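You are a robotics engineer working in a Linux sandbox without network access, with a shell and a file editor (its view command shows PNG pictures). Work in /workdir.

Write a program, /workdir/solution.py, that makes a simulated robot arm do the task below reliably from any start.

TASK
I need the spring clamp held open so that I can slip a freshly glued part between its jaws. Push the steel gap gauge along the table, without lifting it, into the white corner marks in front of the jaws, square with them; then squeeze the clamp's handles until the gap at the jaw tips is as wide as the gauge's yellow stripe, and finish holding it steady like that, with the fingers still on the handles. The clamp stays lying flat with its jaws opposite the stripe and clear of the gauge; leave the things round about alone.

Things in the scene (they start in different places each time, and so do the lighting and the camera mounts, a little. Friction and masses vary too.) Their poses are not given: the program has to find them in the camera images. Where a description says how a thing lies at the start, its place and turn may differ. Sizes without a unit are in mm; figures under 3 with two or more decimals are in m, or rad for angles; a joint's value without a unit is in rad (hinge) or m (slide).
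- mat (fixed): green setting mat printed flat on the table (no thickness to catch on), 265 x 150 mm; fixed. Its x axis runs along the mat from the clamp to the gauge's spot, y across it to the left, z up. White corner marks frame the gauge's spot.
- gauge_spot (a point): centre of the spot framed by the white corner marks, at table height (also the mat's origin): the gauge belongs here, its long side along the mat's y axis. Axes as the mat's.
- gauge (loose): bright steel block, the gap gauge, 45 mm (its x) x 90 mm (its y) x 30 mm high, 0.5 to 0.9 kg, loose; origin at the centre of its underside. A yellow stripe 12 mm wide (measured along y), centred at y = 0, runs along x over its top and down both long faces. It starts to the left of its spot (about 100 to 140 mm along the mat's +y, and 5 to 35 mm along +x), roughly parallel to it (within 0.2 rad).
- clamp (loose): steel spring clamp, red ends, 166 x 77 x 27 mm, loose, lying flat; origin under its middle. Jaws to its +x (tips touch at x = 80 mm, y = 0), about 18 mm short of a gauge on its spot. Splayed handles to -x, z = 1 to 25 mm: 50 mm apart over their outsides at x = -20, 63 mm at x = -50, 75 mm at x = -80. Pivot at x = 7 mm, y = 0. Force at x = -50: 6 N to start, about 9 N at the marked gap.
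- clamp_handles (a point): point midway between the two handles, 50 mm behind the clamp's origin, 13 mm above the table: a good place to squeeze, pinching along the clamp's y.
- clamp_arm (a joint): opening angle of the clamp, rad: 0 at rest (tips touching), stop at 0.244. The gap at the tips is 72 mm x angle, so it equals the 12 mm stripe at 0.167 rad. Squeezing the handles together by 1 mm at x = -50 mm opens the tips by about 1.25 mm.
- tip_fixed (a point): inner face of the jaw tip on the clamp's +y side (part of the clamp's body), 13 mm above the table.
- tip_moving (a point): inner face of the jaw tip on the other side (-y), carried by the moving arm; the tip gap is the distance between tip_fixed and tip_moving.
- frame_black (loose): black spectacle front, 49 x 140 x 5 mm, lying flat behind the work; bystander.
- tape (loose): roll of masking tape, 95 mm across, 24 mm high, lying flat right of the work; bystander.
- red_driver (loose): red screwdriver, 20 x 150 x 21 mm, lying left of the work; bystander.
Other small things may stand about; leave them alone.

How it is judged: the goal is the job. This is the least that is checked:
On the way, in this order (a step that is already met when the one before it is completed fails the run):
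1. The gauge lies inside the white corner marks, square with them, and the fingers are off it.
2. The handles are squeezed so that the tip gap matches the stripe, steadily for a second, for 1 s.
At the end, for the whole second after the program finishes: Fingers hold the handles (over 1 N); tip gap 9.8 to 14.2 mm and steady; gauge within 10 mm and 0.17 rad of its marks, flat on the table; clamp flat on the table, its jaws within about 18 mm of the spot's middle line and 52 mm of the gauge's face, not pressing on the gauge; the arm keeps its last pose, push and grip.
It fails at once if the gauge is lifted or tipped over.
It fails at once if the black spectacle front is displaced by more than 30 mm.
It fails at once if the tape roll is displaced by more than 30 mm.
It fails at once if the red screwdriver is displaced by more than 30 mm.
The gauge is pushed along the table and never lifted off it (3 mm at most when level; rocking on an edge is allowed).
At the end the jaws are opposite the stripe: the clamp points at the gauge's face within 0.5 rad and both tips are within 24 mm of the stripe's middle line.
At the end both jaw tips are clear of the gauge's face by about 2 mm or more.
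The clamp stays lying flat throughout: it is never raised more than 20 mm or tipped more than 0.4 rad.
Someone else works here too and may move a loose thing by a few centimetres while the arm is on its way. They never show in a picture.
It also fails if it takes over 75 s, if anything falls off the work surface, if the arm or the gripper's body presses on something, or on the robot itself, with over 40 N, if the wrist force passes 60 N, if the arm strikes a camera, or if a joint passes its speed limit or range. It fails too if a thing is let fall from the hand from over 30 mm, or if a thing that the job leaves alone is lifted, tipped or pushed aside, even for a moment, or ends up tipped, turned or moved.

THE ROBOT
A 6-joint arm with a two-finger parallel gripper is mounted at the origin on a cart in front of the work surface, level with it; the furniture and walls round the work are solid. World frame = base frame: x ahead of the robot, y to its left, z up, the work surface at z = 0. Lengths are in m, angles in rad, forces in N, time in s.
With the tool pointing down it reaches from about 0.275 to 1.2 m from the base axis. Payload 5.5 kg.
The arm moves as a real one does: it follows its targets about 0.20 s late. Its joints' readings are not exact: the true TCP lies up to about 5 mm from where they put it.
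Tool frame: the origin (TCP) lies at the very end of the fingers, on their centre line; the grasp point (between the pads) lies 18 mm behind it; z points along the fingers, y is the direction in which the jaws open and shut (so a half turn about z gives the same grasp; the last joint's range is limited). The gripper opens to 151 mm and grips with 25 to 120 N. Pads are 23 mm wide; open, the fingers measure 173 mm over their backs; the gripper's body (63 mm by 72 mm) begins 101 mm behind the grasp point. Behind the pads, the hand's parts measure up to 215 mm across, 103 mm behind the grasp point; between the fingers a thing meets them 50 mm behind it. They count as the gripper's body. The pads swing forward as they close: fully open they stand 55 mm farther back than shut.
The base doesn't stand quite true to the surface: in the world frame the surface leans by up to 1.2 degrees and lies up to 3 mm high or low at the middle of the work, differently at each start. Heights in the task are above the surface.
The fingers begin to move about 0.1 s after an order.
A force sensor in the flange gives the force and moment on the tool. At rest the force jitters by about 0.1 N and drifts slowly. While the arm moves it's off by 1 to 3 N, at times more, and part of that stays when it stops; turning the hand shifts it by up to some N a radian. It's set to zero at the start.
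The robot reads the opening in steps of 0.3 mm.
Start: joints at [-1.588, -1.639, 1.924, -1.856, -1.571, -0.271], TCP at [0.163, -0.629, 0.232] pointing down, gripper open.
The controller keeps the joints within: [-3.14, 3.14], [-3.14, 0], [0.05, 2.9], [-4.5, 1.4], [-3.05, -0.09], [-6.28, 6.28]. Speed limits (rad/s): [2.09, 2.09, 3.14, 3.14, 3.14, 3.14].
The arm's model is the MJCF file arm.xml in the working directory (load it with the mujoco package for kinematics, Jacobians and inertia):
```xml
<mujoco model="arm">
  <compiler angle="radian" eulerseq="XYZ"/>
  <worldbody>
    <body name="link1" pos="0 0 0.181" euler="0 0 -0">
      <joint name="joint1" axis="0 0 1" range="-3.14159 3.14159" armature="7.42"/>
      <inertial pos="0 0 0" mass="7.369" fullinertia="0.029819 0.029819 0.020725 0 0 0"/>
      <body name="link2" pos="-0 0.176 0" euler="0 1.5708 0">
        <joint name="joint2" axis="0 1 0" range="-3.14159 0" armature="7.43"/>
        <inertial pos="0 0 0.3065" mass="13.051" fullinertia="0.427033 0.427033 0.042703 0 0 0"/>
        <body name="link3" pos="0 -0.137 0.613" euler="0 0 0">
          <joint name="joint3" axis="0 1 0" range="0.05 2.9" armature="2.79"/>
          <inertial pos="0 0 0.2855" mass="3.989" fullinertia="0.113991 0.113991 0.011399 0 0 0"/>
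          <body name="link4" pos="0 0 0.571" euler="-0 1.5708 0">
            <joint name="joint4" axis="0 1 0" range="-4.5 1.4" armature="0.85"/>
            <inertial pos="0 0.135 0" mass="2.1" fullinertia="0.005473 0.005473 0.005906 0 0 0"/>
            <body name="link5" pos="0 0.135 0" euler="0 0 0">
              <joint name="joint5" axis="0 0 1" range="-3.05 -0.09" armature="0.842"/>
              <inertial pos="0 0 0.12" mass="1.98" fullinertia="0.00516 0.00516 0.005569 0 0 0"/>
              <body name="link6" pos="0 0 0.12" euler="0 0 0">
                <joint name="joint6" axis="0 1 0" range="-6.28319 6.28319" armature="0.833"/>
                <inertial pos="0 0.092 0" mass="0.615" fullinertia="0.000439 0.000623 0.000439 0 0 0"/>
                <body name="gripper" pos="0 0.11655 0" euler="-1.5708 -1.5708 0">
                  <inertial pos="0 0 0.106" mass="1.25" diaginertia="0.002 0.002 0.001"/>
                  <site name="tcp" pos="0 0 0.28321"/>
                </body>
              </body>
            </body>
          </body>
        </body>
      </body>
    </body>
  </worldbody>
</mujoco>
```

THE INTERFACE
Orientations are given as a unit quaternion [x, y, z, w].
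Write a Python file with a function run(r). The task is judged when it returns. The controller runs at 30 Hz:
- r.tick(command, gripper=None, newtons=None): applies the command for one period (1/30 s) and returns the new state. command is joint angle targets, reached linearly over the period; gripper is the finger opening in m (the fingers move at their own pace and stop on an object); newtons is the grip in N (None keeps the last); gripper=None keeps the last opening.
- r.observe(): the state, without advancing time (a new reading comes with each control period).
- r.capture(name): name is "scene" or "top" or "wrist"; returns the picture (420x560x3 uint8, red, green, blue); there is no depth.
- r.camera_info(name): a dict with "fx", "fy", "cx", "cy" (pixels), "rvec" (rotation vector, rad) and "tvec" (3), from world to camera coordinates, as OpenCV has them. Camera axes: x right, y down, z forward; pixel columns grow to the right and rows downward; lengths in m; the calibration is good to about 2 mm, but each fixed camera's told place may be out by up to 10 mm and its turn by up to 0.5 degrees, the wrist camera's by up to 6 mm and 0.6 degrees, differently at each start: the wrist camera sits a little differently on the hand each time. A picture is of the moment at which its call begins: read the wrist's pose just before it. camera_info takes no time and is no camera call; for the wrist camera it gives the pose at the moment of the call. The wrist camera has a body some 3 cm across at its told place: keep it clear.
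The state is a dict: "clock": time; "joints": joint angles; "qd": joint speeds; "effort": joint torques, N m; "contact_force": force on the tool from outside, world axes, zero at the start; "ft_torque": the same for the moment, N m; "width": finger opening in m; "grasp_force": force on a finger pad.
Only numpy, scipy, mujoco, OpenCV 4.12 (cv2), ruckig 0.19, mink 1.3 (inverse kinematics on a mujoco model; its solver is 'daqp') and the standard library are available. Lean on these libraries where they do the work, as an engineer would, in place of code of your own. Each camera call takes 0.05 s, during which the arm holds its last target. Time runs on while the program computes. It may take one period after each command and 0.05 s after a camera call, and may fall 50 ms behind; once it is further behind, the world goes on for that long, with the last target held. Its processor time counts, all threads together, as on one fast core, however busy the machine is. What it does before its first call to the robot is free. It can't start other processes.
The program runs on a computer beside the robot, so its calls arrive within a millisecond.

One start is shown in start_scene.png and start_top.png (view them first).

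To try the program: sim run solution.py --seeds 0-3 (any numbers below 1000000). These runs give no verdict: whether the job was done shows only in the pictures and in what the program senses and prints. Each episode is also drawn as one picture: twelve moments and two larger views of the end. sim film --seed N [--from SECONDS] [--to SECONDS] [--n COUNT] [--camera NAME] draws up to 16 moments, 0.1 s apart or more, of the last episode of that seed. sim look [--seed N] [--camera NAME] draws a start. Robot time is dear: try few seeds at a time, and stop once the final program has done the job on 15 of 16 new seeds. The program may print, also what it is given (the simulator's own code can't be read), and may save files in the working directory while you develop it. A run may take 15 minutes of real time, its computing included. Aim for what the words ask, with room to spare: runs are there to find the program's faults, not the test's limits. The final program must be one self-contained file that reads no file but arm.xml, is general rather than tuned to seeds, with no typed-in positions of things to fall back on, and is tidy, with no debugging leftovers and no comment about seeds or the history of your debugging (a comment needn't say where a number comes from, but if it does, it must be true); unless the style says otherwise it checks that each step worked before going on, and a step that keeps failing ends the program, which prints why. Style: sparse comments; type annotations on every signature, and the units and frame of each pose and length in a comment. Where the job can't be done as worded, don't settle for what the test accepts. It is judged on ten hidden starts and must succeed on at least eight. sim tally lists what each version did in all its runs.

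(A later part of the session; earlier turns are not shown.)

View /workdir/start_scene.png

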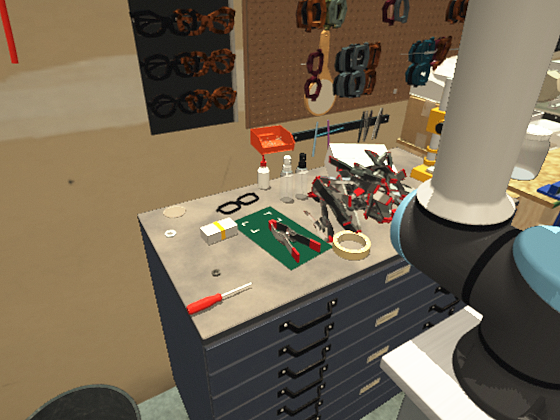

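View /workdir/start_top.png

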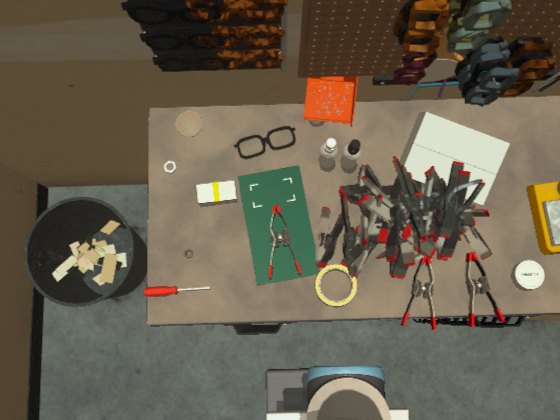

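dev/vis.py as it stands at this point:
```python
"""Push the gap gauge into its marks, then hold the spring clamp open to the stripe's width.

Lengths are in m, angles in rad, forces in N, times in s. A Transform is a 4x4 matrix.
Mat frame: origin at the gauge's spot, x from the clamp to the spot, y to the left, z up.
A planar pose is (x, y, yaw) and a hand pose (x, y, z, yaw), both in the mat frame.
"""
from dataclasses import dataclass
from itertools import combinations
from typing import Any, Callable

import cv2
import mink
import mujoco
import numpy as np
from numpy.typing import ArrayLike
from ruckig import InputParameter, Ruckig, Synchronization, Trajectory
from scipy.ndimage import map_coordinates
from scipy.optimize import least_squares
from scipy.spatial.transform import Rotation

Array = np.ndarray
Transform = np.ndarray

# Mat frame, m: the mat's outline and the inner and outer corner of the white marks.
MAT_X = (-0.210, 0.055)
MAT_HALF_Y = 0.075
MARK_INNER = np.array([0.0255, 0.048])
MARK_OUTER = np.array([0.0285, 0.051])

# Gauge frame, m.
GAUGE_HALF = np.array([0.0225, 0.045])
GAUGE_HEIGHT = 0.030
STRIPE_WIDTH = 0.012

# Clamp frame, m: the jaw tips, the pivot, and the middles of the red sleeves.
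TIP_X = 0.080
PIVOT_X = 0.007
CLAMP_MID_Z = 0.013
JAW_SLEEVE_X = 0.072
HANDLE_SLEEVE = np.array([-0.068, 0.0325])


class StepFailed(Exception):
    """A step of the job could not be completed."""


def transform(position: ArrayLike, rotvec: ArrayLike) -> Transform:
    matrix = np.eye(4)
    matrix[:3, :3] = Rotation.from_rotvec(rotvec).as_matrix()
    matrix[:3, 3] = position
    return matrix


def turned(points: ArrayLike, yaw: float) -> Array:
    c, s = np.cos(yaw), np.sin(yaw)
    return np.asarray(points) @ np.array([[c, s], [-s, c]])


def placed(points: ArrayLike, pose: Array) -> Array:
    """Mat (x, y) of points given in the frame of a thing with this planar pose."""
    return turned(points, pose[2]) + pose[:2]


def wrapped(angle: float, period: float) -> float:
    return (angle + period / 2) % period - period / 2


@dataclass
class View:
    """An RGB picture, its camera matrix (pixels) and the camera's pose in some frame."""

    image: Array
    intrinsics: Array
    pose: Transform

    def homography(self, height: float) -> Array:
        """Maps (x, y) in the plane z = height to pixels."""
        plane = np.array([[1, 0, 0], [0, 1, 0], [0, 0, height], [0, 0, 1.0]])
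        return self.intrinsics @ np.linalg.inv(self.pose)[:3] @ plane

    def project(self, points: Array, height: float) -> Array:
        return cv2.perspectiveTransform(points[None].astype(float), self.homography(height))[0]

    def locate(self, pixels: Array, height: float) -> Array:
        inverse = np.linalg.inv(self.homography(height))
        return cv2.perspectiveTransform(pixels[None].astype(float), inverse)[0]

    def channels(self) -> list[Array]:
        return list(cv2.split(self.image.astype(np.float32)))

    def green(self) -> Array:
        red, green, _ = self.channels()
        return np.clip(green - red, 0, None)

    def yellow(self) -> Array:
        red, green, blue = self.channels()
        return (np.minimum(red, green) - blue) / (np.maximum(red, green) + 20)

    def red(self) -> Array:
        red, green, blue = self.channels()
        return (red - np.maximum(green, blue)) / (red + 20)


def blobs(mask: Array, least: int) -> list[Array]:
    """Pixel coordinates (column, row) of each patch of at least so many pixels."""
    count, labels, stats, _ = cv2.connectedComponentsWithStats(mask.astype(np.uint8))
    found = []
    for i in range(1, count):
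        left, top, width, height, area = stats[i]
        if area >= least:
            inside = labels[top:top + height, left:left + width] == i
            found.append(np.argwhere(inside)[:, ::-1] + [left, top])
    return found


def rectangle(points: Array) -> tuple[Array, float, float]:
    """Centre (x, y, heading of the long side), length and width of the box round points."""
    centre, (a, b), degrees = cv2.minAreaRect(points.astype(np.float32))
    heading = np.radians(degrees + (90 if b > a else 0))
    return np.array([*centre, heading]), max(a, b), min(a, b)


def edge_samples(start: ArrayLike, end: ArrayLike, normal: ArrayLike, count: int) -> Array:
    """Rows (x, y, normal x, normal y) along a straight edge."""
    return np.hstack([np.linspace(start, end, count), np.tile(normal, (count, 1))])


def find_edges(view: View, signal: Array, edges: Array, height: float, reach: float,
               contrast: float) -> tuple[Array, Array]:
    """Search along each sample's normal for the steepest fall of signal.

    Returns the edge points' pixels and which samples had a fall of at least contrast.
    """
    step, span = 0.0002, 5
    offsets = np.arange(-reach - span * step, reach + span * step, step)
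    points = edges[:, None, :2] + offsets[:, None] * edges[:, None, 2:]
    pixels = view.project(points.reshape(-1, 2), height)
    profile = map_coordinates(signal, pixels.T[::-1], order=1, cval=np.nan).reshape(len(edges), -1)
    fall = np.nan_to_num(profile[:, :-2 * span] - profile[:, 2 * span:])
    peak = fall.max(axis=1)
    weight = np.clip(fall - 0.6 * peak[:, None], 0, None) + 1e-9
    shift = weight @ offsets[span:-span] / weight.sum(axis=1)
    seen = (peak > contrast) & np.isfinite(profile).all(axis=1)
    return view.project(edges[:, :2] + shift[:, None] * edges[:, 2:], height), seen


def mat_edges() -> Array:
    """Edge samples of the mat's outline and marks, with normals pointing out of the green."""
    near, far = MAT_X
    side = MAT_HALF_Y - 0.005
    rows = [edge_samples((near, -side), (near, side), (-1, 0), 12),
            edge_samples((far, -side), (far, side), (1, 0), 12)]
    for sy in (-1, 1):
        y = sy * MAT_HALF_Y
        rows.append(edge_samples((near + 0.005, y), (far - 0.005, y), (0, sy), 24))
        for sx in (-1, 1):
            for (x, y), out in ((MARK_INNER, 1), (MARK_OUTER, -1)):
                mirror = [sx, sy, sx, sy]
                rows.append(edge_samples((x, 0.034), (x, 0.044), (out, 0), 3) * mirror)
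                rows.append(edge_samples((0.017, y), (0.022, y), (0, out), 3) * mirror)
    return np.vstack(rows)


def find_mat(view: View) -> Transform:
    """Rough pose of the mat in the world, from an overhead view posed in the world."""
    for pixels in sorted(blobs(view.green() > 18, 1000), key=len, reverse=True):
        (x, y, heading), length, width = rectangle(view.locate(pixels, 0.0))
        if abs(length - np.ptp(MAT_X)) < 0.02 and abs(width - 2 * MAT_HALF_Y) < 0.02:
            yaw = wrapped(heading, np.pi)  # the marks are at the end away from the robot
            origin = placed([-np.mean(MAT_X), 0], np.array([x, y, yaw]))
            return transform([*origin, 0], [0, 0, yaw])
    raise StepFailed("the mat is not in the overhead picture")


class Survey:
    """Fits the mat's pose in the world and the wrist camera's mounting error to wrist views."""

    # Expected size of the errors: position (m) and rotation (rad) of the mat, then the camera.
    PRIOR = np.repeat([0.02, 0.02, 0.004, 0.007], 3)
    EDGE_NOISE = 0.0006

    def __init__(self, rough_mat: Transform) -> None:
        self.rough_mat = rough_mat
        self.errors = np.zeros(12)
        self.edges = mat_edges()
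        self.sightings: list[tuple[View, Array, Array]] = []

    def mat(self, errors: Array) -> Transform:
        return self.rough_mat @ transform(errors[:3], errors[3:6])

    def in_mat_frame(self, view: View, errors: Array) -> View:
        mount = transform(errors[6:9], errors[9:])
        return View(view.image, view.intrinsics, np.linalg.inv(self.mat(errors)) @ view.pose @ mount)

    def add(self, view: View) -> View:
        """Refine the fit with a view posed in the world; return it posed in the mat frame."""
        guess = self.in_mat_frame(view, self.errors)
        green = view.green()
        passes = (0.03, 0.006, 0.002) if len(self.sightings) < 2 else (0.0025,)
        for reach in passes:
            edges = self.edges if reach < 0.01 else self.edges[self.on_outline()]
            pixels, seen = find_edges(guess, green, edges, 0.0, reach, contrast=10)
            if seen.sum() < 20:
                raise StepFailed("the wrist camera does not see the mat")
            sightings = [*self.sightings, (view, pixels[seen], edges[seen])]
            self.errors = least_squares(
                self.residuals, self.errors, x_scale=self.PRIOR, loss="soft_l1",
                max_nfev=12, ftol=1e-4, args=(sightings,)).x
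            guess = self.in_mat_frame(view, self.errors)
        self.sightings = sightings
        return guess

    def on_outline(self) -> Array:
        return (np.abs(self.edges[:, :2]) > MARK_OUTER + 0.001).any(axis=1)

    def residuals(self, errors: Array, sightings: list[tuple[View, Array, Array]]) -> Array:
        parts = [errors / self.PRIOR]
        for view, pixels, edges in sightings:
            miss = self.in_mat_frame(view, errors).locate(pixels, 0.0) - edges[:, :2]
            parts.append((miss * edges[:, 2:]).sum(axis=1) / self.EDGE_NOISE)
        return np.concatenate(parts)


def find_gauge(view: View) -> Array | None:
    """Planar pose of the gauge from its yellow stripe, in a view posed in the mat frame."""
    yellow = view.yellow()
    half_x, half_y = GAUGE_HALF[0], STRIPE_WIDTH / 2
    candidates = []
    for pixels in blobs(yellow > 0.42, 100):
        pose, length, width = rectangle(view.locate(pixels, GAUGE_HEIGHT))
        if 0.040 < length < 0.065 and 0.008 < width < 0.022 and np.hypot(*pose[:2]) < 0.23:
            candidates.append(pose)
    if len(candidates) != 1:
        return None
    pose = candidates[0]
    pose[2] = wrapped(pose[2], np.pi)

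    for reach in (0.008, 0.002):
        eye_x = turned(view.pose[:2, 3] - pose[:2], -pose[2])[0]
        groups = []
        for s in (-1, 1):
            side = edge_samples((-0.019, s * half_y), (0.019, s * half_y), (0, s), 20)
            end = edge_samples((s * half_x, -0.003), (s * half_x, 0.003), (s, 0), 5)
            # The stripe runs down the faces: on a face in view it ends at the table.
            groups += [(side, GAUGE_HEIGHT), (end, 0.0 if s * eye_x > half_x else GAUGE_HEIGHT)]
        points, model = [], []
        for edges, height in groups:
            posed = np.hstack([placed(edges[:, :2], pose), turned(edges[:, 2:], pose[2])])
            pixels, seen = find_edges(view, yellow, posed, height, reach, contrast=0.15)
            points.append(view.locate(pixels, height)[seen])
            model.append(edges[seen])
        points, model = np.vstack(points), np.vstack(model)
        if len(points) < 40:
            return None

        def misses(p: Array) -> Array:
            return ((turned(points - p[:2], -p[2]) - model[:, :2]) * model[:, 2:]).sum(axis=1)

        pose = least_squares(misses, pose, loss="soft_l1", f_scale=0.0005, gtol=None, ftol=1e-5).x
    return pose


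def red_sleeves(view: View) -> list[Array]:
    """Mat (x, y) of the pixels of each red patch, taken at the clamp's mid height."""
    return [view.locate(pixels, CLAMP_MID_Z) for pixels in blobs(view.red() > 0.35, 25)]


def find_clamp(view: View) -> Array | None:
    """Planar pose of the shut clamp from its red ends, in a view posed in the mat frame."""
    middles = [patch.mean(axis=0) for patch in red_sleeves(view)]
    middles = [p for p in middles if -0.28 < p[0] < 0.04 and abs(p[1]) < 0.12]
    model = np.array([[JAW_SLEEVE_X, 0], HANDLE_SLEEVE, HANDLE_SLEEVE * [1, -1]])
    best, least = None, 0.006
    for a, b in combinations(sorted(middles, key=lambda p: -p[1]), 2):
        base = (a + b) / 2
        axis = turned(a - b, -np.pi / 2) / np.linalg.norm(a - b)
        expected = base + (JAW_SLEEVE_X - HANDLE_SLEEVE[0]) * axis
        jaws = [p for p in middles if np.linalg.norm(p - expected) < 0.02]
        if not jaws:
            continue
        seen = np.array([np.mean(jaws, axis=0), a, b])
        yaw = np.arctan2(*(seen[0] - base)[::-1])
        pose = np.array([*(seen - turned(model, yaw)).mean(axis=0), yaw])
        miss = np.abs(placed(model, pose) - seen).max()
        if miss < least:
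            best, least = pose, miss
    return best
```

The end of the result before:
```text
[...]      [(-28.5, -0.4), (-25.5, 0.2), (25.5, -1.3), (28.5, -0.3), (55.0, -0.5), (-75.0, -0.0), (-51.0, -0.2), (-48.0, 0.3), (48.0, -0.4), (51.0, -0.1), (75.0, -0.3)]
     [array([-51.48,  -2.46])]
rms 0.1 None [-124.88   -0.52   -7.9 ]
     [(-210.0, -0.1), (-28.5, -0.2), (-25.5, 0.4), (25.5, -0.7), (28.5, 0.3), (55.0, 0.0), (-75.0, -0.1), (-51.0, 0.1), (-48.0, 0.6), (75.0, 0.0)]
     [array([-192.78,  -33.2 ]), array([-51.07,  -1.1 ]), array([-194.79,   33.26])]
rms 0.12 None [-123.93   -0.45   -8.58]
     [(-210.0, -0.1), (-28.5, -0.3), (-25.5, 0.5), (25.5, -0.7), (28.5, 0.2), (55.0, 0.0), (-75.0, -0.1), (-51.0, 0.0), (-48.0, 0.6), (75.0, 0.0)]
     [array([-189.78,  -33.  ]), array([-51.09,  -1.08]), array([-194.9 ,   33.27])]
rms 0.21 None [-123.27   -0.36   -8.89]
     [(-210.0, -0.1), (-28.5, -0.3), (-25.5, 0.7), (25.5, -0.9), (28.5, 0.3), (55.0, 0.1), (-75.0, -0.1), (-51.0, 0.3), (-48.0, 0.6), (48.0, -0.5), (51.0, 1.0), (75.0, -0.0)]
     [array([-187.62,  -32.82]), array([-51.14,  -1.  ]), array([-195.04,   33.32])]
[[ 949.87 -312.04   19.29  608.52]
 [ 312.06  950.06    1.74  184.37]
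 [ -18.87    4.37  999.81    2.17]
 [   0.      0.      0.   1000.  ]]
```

```bash
cd /workdir; python - <<'E'
s=open('dev/vis.py').read()
s=s.replace("if len(self.sightings) < 2 else (0.0025,)","if len(self.sightings) < 2 else (0.003,)")
s=s.replace('''x_scale=self.PRIOR, loss="soft_l1",
                max_nfev=12, ftol=1e-4, args=(sightings,)).x''','''x_scale=self.PRIOR, loss="cauchy",
                f_scale=reach / 0.002, max_nfev=12, ftol=1e-3, args=(sightings,)).x''')
s=s.replace("        self.sightings = sightings\n","        self.sightings = sightings[:2] + sightings[2:][-3:]\n")
s=s.replace('''

class StepFailed''','''
# Gripper, m.
PAD_HALF_WIDTH = 0.0115
FINGER_LINK = 0.080
FULL_OPENING = 0.150

# Heights of the fingertips above the table, m.
HOVER_HEIGHT = 0.050
PUSH_HEIGHT = 0.014
GRIP_HEIGHT = 0.004

PUSH_STANDOFF = 0.008  # m between fingers and gauge before a push
PUSH_SLANT = 0.2  # sideways travel per length of push that keeps the gauge square on the fingers
PLACE_TOLERANCE = np.array([0.0015, 0.0015, 0.02])  # gauge pose: m, m, rad

GRIP_X = -0.040  # clamp frame, m: the pads' rear edges then meet the splayed handles at x = -0.05
HANDLE_SPAN = 0.0636  # m over the handles at those edges, clamp shut
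STRADDLE_OPENING = 0.088  # m
GAP_PER_SQUEEZE = 1.25
JAW_CLEARANCE = 0.020  # m from the shut jaws to the gauge's face

PERIOD = 1 / 30
TIME_LIMIT = 73.0
FORCE_LIMIT = 30.0


class StepFailed''')
s+='''

def setback(opening: float) -> float:
    """How far the fingertips stand behind the TCP at this opening (m)."""
    return FINGER_LINK - np.sqrt(FINGER_LINK**2 - (opening / 2) ** 2)


class Arm:
    """Straight-line moves of the downward-pointing tool.

    A tool pose is (x, y, z, tilt about x, tilt about y, yaw) of the TCP in the world frame.
    """

    def __init__(self, robot: Any) -> None:
        self.robot = robot
        model = mujoco.MjModel.from_xml_path("arm.xml")
        self.target = mink.Configuration(model)
        self.measured = mink.Configuration(model)
        self.task = mink.FrameTask("tcp", "site", position_cost=1.0, orientation_cost=1.0)
        self.state = robot.observe()
        self.target.update(np.array(self.state["joints"]))
        tool = self.tool()
        self.pose = np.array([*tool[:3, 3], 0, 0, np.arctan2(tool[1, 0], tool[0, 0])])
        self.opening = FULL_OPENING

    def tool(self) -> Transform:
        """Pose of the TCP in the world by the joints' readings."""
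        self.measured.update(np.array(self.state["joints"]))
        return self.measured.get_transform_frame_to_world("tcp", "site").as_matrix()

    def step(self, pose: Array) -> None:
        goal = (transform(pose[:3], [*pose[3:5], 0]) @ transform([0, 0, 0], [0, 0, pose[5]])
                @ transform([0, 0, 0], [np.pi, 0, 0]))
        self.task.set_target(mink.SE3.from_matrix(goal))
        for _ in range(3):
            velocity = mink.solve_ik(self.target, [self.task], 1.0, "daqp", damping=1e-9)
            self.target.integrate_inplace(velocity, 1.0)
        self.pose = pose
        self.state = self.robot.tick(self.target.q, gripper=self.opening, newtons=40.0)
        if self.state["clock"] > TIME_LIMIT:
            raise StepFailed("out of time")

    def move(self, goal: Array, speed: float, stop: Callable[[], bool] | None = None) -> bool:
        """Move to a tool pose at up to speed (m/s per axis); True if stop ended it early."""
        plan = InputParameter(6)
        plan.current_position, plan.target_position = list(self.pose), list(goal)
        plan.max_velocity = [speed] * 3 + [1.8] * 3
        plan.max_acceleration = [0.8] * 3 + [4.0] * 3
        plan.max_jerk = [6.0] * 3 + [30.0] * 3
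        plan.synchronization = Synchronization.Phase
        path = Trajectory(6)
        Ruckig(6).calculate(plan, path)
        for time in np.arange(PERIOD, path.duration + PERIOD, PERIOD):
            self.step(np.array(path.at_time(min(time, path.duration))[0]))
            if stop is not None and stop():
                return True
            if np.linalg.norm(self.state["contact_force"]) > FORCE_LIMIT:
                raise StepFailed("the hand ran into something")
        return False

    def hold(self, seconds: float) -> None:
        for _ in range(round(seconds / PERIOD)):
            self.step(self.pose)

    def settle(self) -> None:
        """Wait for the arm and the fingers to come to rest."""
        self.hold(0.2)
        for _ in range(60):
            width = self.state["width"]
            self.hold(2 * PERIOD)
            if np.abs(self.state["qd"]).max() < 0.008 and abs(self.state["width"] - width) < 0.0005:
                return

    def view(self, camera: str) -> View:
        """A picture posed in the world."""
        info = self.robot.camera_info(camera)
        intrinsics = np.array([[info["fx"], 0, info["cx"]], [0, info["fy"], info["cy"]], [0, 0, 1]])
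        pose = np.linalg.inv(transform(info["tvec"], info["rvec"]))
        return View(self.robot.capture(camera), intrinsics, pose)


class Job:
    """The steps of the task. A hand pose's z is the height of the fingertips above the table."""

    def __init__(self, robot: Any) -> None:
        self.arm = Arm(robot)
        self.survey = Survey(find_mat(self.arm.view("top")))
        self.hand = np.zeros(4)
        self.height_error = 0.0  # m the table lies above its surveyed height, found by touch

    def tool_pose(self, hand: ArrayLike) -> Array:
        x, y, z, yaw = hand
        mat = self.survey.mat(self.survey.errors)
        position = mat @ [x, y, z + self.height_error - setback(self.arm.opening), 1]
        mat_yaw = np.arctan2(mat[1, 0], mat[0, 0])
        return np.array([*position[:3], -mat[1, 2], mat[0, 2], mat_yaw + yaw])

    def go(self, hand: ArrayLike, speed: float = 0.35) -> None:
        self.arm.move(self.tool_pose(hand), speed)
        self.hand = np.array(hand, dtype=float)

    def go_to_height(self, height: float, speed: float = 0.15) -> None:
        self.go([*self.hand[:2], height, self.hand[3]], speed)

    def look(self) -> View:
        self.arm.settle()
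        return self.survey.add(self.arm.view("wrist"))

    def approach(self) -> None:
        """Come over the mat high above the clutter and take a first view of it."""
        self.arm.move(self.arm.pose + [0, 0, 0.08, 0, 0, 0], 0.35)
        self.go([-0.08, 0.02, 0.26, 0.0], 0.5)
        self.look()

    def overview(self) -> tuple[Array, Array]:
        """Planar poses of the gauge and the clamp, seen from above the whole mat."""
        if self.hand[2] < 0.12:
            self.go_to_height(0.12, 0.35)
        for y in (0.10, 0.14, 0.06):
            self.go([-0.06, y, 0.20, -np.pi / 2])
            self.arm.opening = FULL_OPENING
            view = self.look()
            gauge, clamp = find_gauge(view), find_clamp(view)
            if gauge is not None and clamp is not None:
                return gauge, clamp
        raise StepFailed(f"cannot see the {'gauge' if gauge is None else 'clamp'}")

    def place_gauge(self, gauge: Array) -> None:
        for _ in range(7):
            if in_marks(gauge):
                return
            self.push(gauge)
            gauge = find_gauge(self.look())
            if gauge is None:
                gauge, _ = self.overview()
        if not in_marks(gauge):
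            raise StepFailed("the gauge will not go into its marks")

    def push(self, gauge: Array) -> None:
        """One stroke with both fingertips on a face of the gauge; ends hovering.

        The stroke is given up if the gauge is not where it should be.
        """
        heading = push_heading(gauge)
        lengthwise = abs(np.sin(heading)) > 0.5
        depth, breadth = GAUGE_HALF[::-1] if lengthwise else GAUGE_HALF
        reach = depth + PAD_HALF_WIDTH

        def stance(pose: Array) -> Array:
            skew = wrapped(pose[2], np.pi)
            back = depth * np.cos(skew) + breadth * abs(np.sin(skew)) + PAD_HALF_WIDTH
            side = -depth * np.sin(skew)
            return pose[:2] + turned([-back - PUSH_STANDOFF, side], heading)

        self.arm.opening = 0.016 if lengthwise else 0.056
        self.go([*stance(gauge), HOVER_HEIGHT, heading])
        for height in (PUSH_HEIGHT, None):
            seen = find_gauge(self.look())
            if seen is None or np.linalg.norm(seen[:2] - gauge[:2]) > 0.005:
                self.go_to_height(HOVER_HEIGHT)
                return
            gauge = seen
            if height is not None:
                self.go([*stance(gauge), height, heading], 0.1)

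        for _ in range(8):
            ahead, aside = turned(-gauge[:2], -heading)  # what is left to go
            free = turned(gauge[:2] - self.hand[:2], -heading)[0] - reach
            if ahead < 0.0005:
                break
            travel = ahead if ahead < 0.005 else min(ahead - 0.003, 0.045)
            square = abs(wrapped(gauge[2], np.pi)) < 0.06
            slant = np.clip(aside / ahead, -PUSH_SLANT, PUSH_SLANT) if square else 0.0
            stroke = [travel + (free if free > 0.003 else 0.0), slant * travel]
            self.go([*(self.hand[:2] + turned(stroke, heading)), PUSH_HEIGHT, heading], 0.05)
            gauge = find_gauge(self.look())
            if gauge is None or abs(turned(gauge[:2] - self.hand[:2], -heading)[1]) > 0.6 * breadth:
                break
        self.go([*(self.hand[:2] - turned([0.006, 0], heading)), PUSH_HEIGHT, heading], 0.1)
        self.go_to_height(HOVER_HEIGHT)

    def touch_table(self) -> None:
        """Lower the fingertips until they feel the table, and correct its height."""
        self.arm.settle()
        rest = self.arm.state["contact_force"][2]
        lowest = self.tool_pose([*self.hand[:2], -0.010, self.hand[3]])
        if not self.arm.move(lowest, 0.004, lambda: self.arm.state["contact_force"][2] > rest + 3):
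            raise StepFailed("the fingers did not meet the table")
        self.arm.pose[2] = self.arm.tool()[2, 3]
        self.height_error += self.arm.pose[2] - (lowest[2] + 0.010)
        self.go_to_height(GRIP_HEIGHT)

    def set_fingers(self, opening: float, speed: float) -> None:
        """Bring the fingers to an opening at speed (m/s), their tips staying at one height."""
        steps = int(abs(opening - self.arm.opening) / (speed * PERIOD)) + 1
        for between in np.linspace(self.arm.opening, opening, steps + 1)[1:]:
            rise = setback(self.arm.opening) - setback(between)
            self.arm.opening = between
            self.arm.step(self.arm.pose + [0, 0, rise, 0, 0, 0])


def in_marks(gauge: Array) -> bool:
    return bool((np.abs(gauge) < PLACE_TOLERANCE).all())


def push_heading(gauge: Array) -> float:
    """Direction of the next push in the mat frame."""
    x, y, _ = gauge
    would_hit_clamp = x < -0.006
    if abs(y) > PLACE_TOLERANCE[1] and not would_hit_clamp:
        return -np.sign(y) * np.pi / 2
    return -np.pi if x > 0 else 0.0


def run(r: Any) -> None:
    j = Job(r)
    j.approach()
    g, c = j.overview()
    j.place_gauge(g)
    j.arm.opening = STRADDLE_OPENING
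    j.go([-0.10, 0, 0.12, 0])
    c = find_clamp(j.look())
    j.go([*placed([GRIP_X, 0], c), HOVER_HEIGHT, c[2]])
    c = find_clamp(j.look())
    j.go([*placed([GRIP_X, 0], c), 0.009, c[2]], 0.1)
    find_clamp(j.look())
    j.touch_table()
    print('height', j.height_error)
    j.set_fingers(0.068, 0.03)
    for w in np.arange(0.066, 0.051, -0.002):
        j.set_fingers(w, 0.01)
        j.look()
        print(w, j.arm.state['width'], j.arm.state['grasp_force'], j.arm.state['contact_force'])
'''
open('solution.py','w').write(s)
E
cat > dev/hook.py <<'E'

import pickle as _pk, time as _tm, os as _os
np.set_printoptions(precision=1,suppress=True,linewidth=160)
_L=dict(views=[],log=[]); _R=[None]
def _t(): return round(_R[0].observe()['clock'],1)
def _wrap(name):
    f=globals()[name]
    def g(v,*a):
        o=f(v,*a); print(_t(),name,None if o is None else np.round(np.array(o)*1e3,1)); return o
    globals()[name]=g
for _n in ('find_gauge','find_clamp','jaw_spread'):
    if _n in globals(): _wrap(_n)
_look=Job.look
def _lk(self):
    v=_look(self); _L['views'].append(dict(im=v.image,K=v.intrinsics,T=v.pose,hand=self.hand.copy(),s=self.arm.state,err=self.survey.errors.copy())); return v
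Job.look=_lk
_st=Arm.step
def _step(self,p):
    _st(self,p); s=self.state; _L['log'].append([s['clock'],*p,*s['contact_force'],s['width'],s['grasp_force']])
Arm.step=_step
_run=run
def run(r):
    _R[0]=r
    try: _run(r)
    finally:
        n=f'dev/rec_{int(_tm.time()*100)%10**8}.pkl'; _pk.dump(_L,open(n,'wb')); print(n, _L['views'][-1]['err']*1e3)
E
cat > dev/go.sh <<'E'
cd /workdir; cat solution.py dev/hook.py > dev/traced.py; sim run dev/traced.py --seeds $1
E
cat > dev/sheet.py <<'E'
import sys,pickle,cv2,numpy as np
V=pickle.load(open(sys.argv[1],'rb'))['views']
idx=eval(sys.argv[2]) if len(sys.argv)>2 else range(len(V))
im=[]
for i in idx:
    a=V[i]['im'][...,::-1].copy(); cv2.putText(a,f"{i} t={V[i]['s']['clock']:.1f}",(5,410),0,.7,(0,255,255),2); im.append(a)
n=4 if len(im)>9 else 3
while len(im)%n: im.append(im[0]*0)
m=np.vstack([np.hstack(im[i:i+n]) for i in range(0,len(im),n)])
if n==4: m=cv2.resize(m,None,fx=.75,fy=.75,interpolation=cv2.INTER_AREA)
cv2.imwrite('m.png',m)
E
bash dev/go.sh 2; python dev/sheet.py $(ls -t dev/rec_*|head -1)
```

View /workdir/m.png

```text
seed 2: ran (34.52 s)
  peaks (forces smoothed over 0.04 s; joint_speed as a share of its limit): {'wrist_N': 20.09, 'joint_speed': 0.64}
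  printed:
    5.6 find_gauge [  13.8  127.  -138.4]
    5.6 find_clamp [-122.3    2.6  -46.7]
    6.9 find_gauge [  13.3  127.  -139.8]
    7.9 find_gauge [  13.3  126.9 -140. ]
    9.5 find_gauge [19.1 80.5 -6.2]
    10.9 find_gauge [10.1 35.6 -3.1]
    12.1 find_gauge [ 3.5  3.  -2.8]
    12.7 find_gauge [ 3.   0.1 -0.8]
    14.0 find_gauge [3.1 0.  0.3]
    15.9 find_gauge [ 3.2  0.  -0.8]
    16.9 find_gauge [ 3.4  0.1 -3.6]
    17.7 find_gauge [-0.3  0.  -1.3]
    19.0 find_gauge [-0.5 -0.4 -3.6]
    21.9 find_clamp [-123.8    3.4  -46.3]
    23.0 find_clamp [-122.2    3.6  -41.7]
    24.1 find_clamp [-120.6    3.8  -45.7]
    height -0.0010628384795915592
    0.066 0.066066 0.0 [-0.1  1.4 -0.1]
    0.064 0.06388200000000001 0.09780830150702968 [-0.3  1.3 -0.3]
    0.062 0.06224400000000001 5.847585937008262 [-0.1  1.8 -0.9]
    0.06 0.06006 6.460215258412063 [-0.3  1.4 -0.9]
    0.057999999999999996 0.058149000000000006 7.07427138928324 [ 0.3  1.5 -0.7]
    0.055999999999999994 0.056238 7.679534526541829 [ 0.1  1.8 -0.7]
    0.05399999999999999 0.05432700000000001 8.27380848582834 [-0.   1.8 -0.5]
    0.05199999999999999 0.052143 8.864100705832243 [-0.3  1.9 -0.4]
    dev/rec_21578735.pkl [-4.5 -6.   1.9 15.7 -3.3 -1.1 -0.6 -3.2 -1.5  4.2 -6.1  2. ]
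seed 2 drawn, picture: /workdir/pics/film_3_2.png
1 run
```

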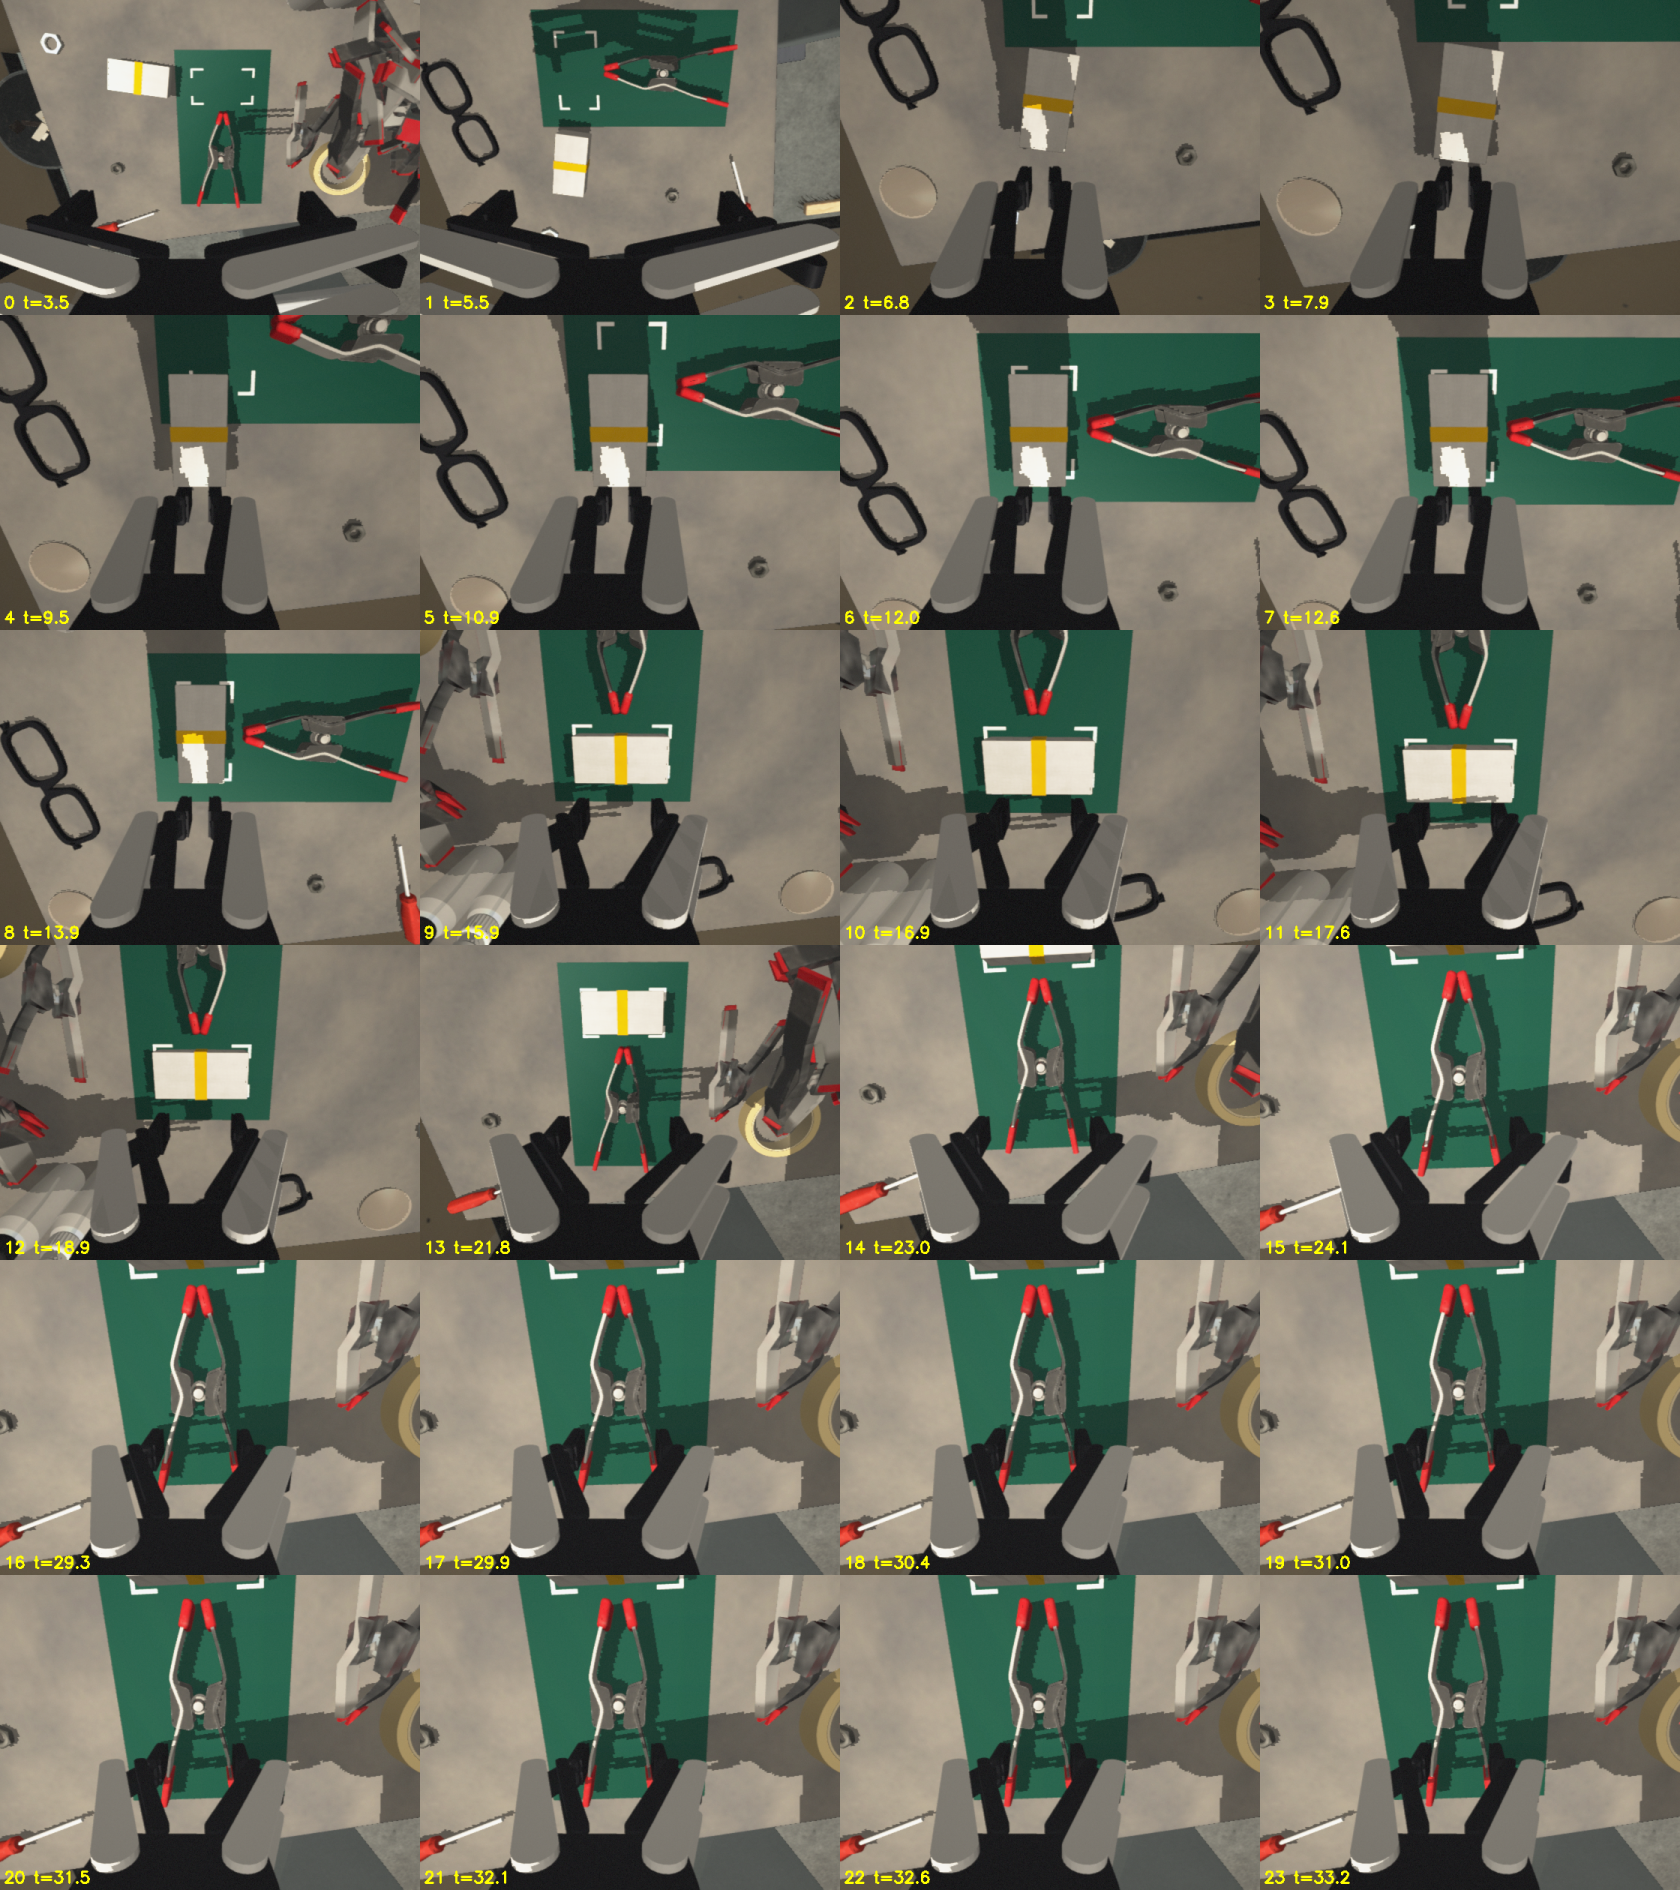

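```bash
cd /workdir; cat > dev/a3.py <<'E'
import sys,pickle,glob; sys.path.insert(0,'.')
from solution import *
np.set_printoptions(precision=2,suppress=True,linewidth=160)
L=pickle.load(open(sys.argv[1],'rb')); ims=[]
for d in L['views'][15:]:
    v=View(d['im'],d['K'],d['T']); h=d['hand']; H=np.array([h[0],h[1],h[3]])
    P=[turned(p-H[:2],-H[2]) for p in red_sleeves(v)]; P=np.vstack([p for p in P if np.linalg.norm(p.mean(0)-[.112,0])<.03])
    mid=(P[:,1].min()+P[:,1].max())/2; a,b=P[P[:,1]>mid],P[P[:,1]<=mid]
    w=d['s']['width']
    # handle contact geometry
    ang=np.arcsin(.03195/.0666)-np.arcsin(min(w,.0639)/2/.0666)
    print(round(w*1e3,1),'geom',round(2*ang*72,2),a.mean(0)*1e3,b.mean(0)*1e3,'sep',(a.mean(0)-b.mean(0))[1]*1e3,'inner',(a[:,1].min()-b[:,1].max())*1e3,'outer',np.ptp(P[:,1])*1e3,P[:,0].max()*1e3)
    M=transform([*H[:2],0],[0,0,H[2]]);G=np.array([[0,-.0001,.15],[-.0001,0,.02],[0,0,.013],[0,0,1]])
    ims.append(cv2.warpPerspective(d['im'][...,::-1],d['K']@(np.linalg.inv(d['T'])@M)[:3]@G,(400,600),flags=cv2.INTER_CUBIC|cv2.WARP_INVERSE_MAP))
cv2.imwrite('m.png',np.hstack([ims[i] for i in (1,4,7,8)]))
l=np.array(L['log']); 
for t in (9,10.5,11.6,17.3): print(l[np.searchsorted(l[:,0],t),7:10])
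E
python dev/a3.py dev/rec_21578735.pkl
```

View /workdir/m.png

```text
87.9 geom 0.0 [114.8    5.08] [115.37  -5.68] sep 10.766751011388937 inner 0.010907144322091672 outer 23.350605285749594 125.56532216627392
66.1 geom 0.0 [114.58   5.04] [115.2   -5.72] sep 10.760159771219225 inner 0.010530687601555795 outer 23.09144783724624 125.44071304141694
63.9 geom 0.02 [114.47   4.99] [115.02  -5.79] sep 10.773566138049778 inner 0.010315481005446383 outer 23.117602169117713 125.342809345145
62.2 geom 2.03 [114.75   5.42] [115.34  -6.17] sep 11.590478784520277 inner 0.010435393060838589 outer 24.294962896086908 125.40805703213887
60.1 geom 4.69 [115.3    6.38] [115.72  -7.42] sep 13.802362340616988 inner 2.2120557972469554 outer 26.540901583541547 125.9820681680679
58.1 geom 7.0 [115.69   7.49] [116.09  -8.51] sep 15.996540485528566 inner 4.460378871284756 outer 27.76863354601939 126.57474921053982
56.2 geom 9.28 [116.04   8.61] [116.43  -9.6 ] sep 18.206285034420688 inner 6.6818145900012125 outer 30.062046990561864 126.67774436801486
54.3 geom 11.55 [116.41   9.69] [116.78 -10.67] sep 20.363058215568447 inner 9.437091718631955 outer 32.33482112360138 127.25344048753672
52.1 geom 14.13 [116.63  10.74] [117.18 -11.77] sep 22.506220409701896 inner 11.670637282003769 outer 34.138017351671344 127.35667680225848
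[-1.01  0.52 -1.11]
[-0.31  0.6  -0.97]
[ 0.44  1.06 -1.98]
[-2.83 -0.39  0.27]
```

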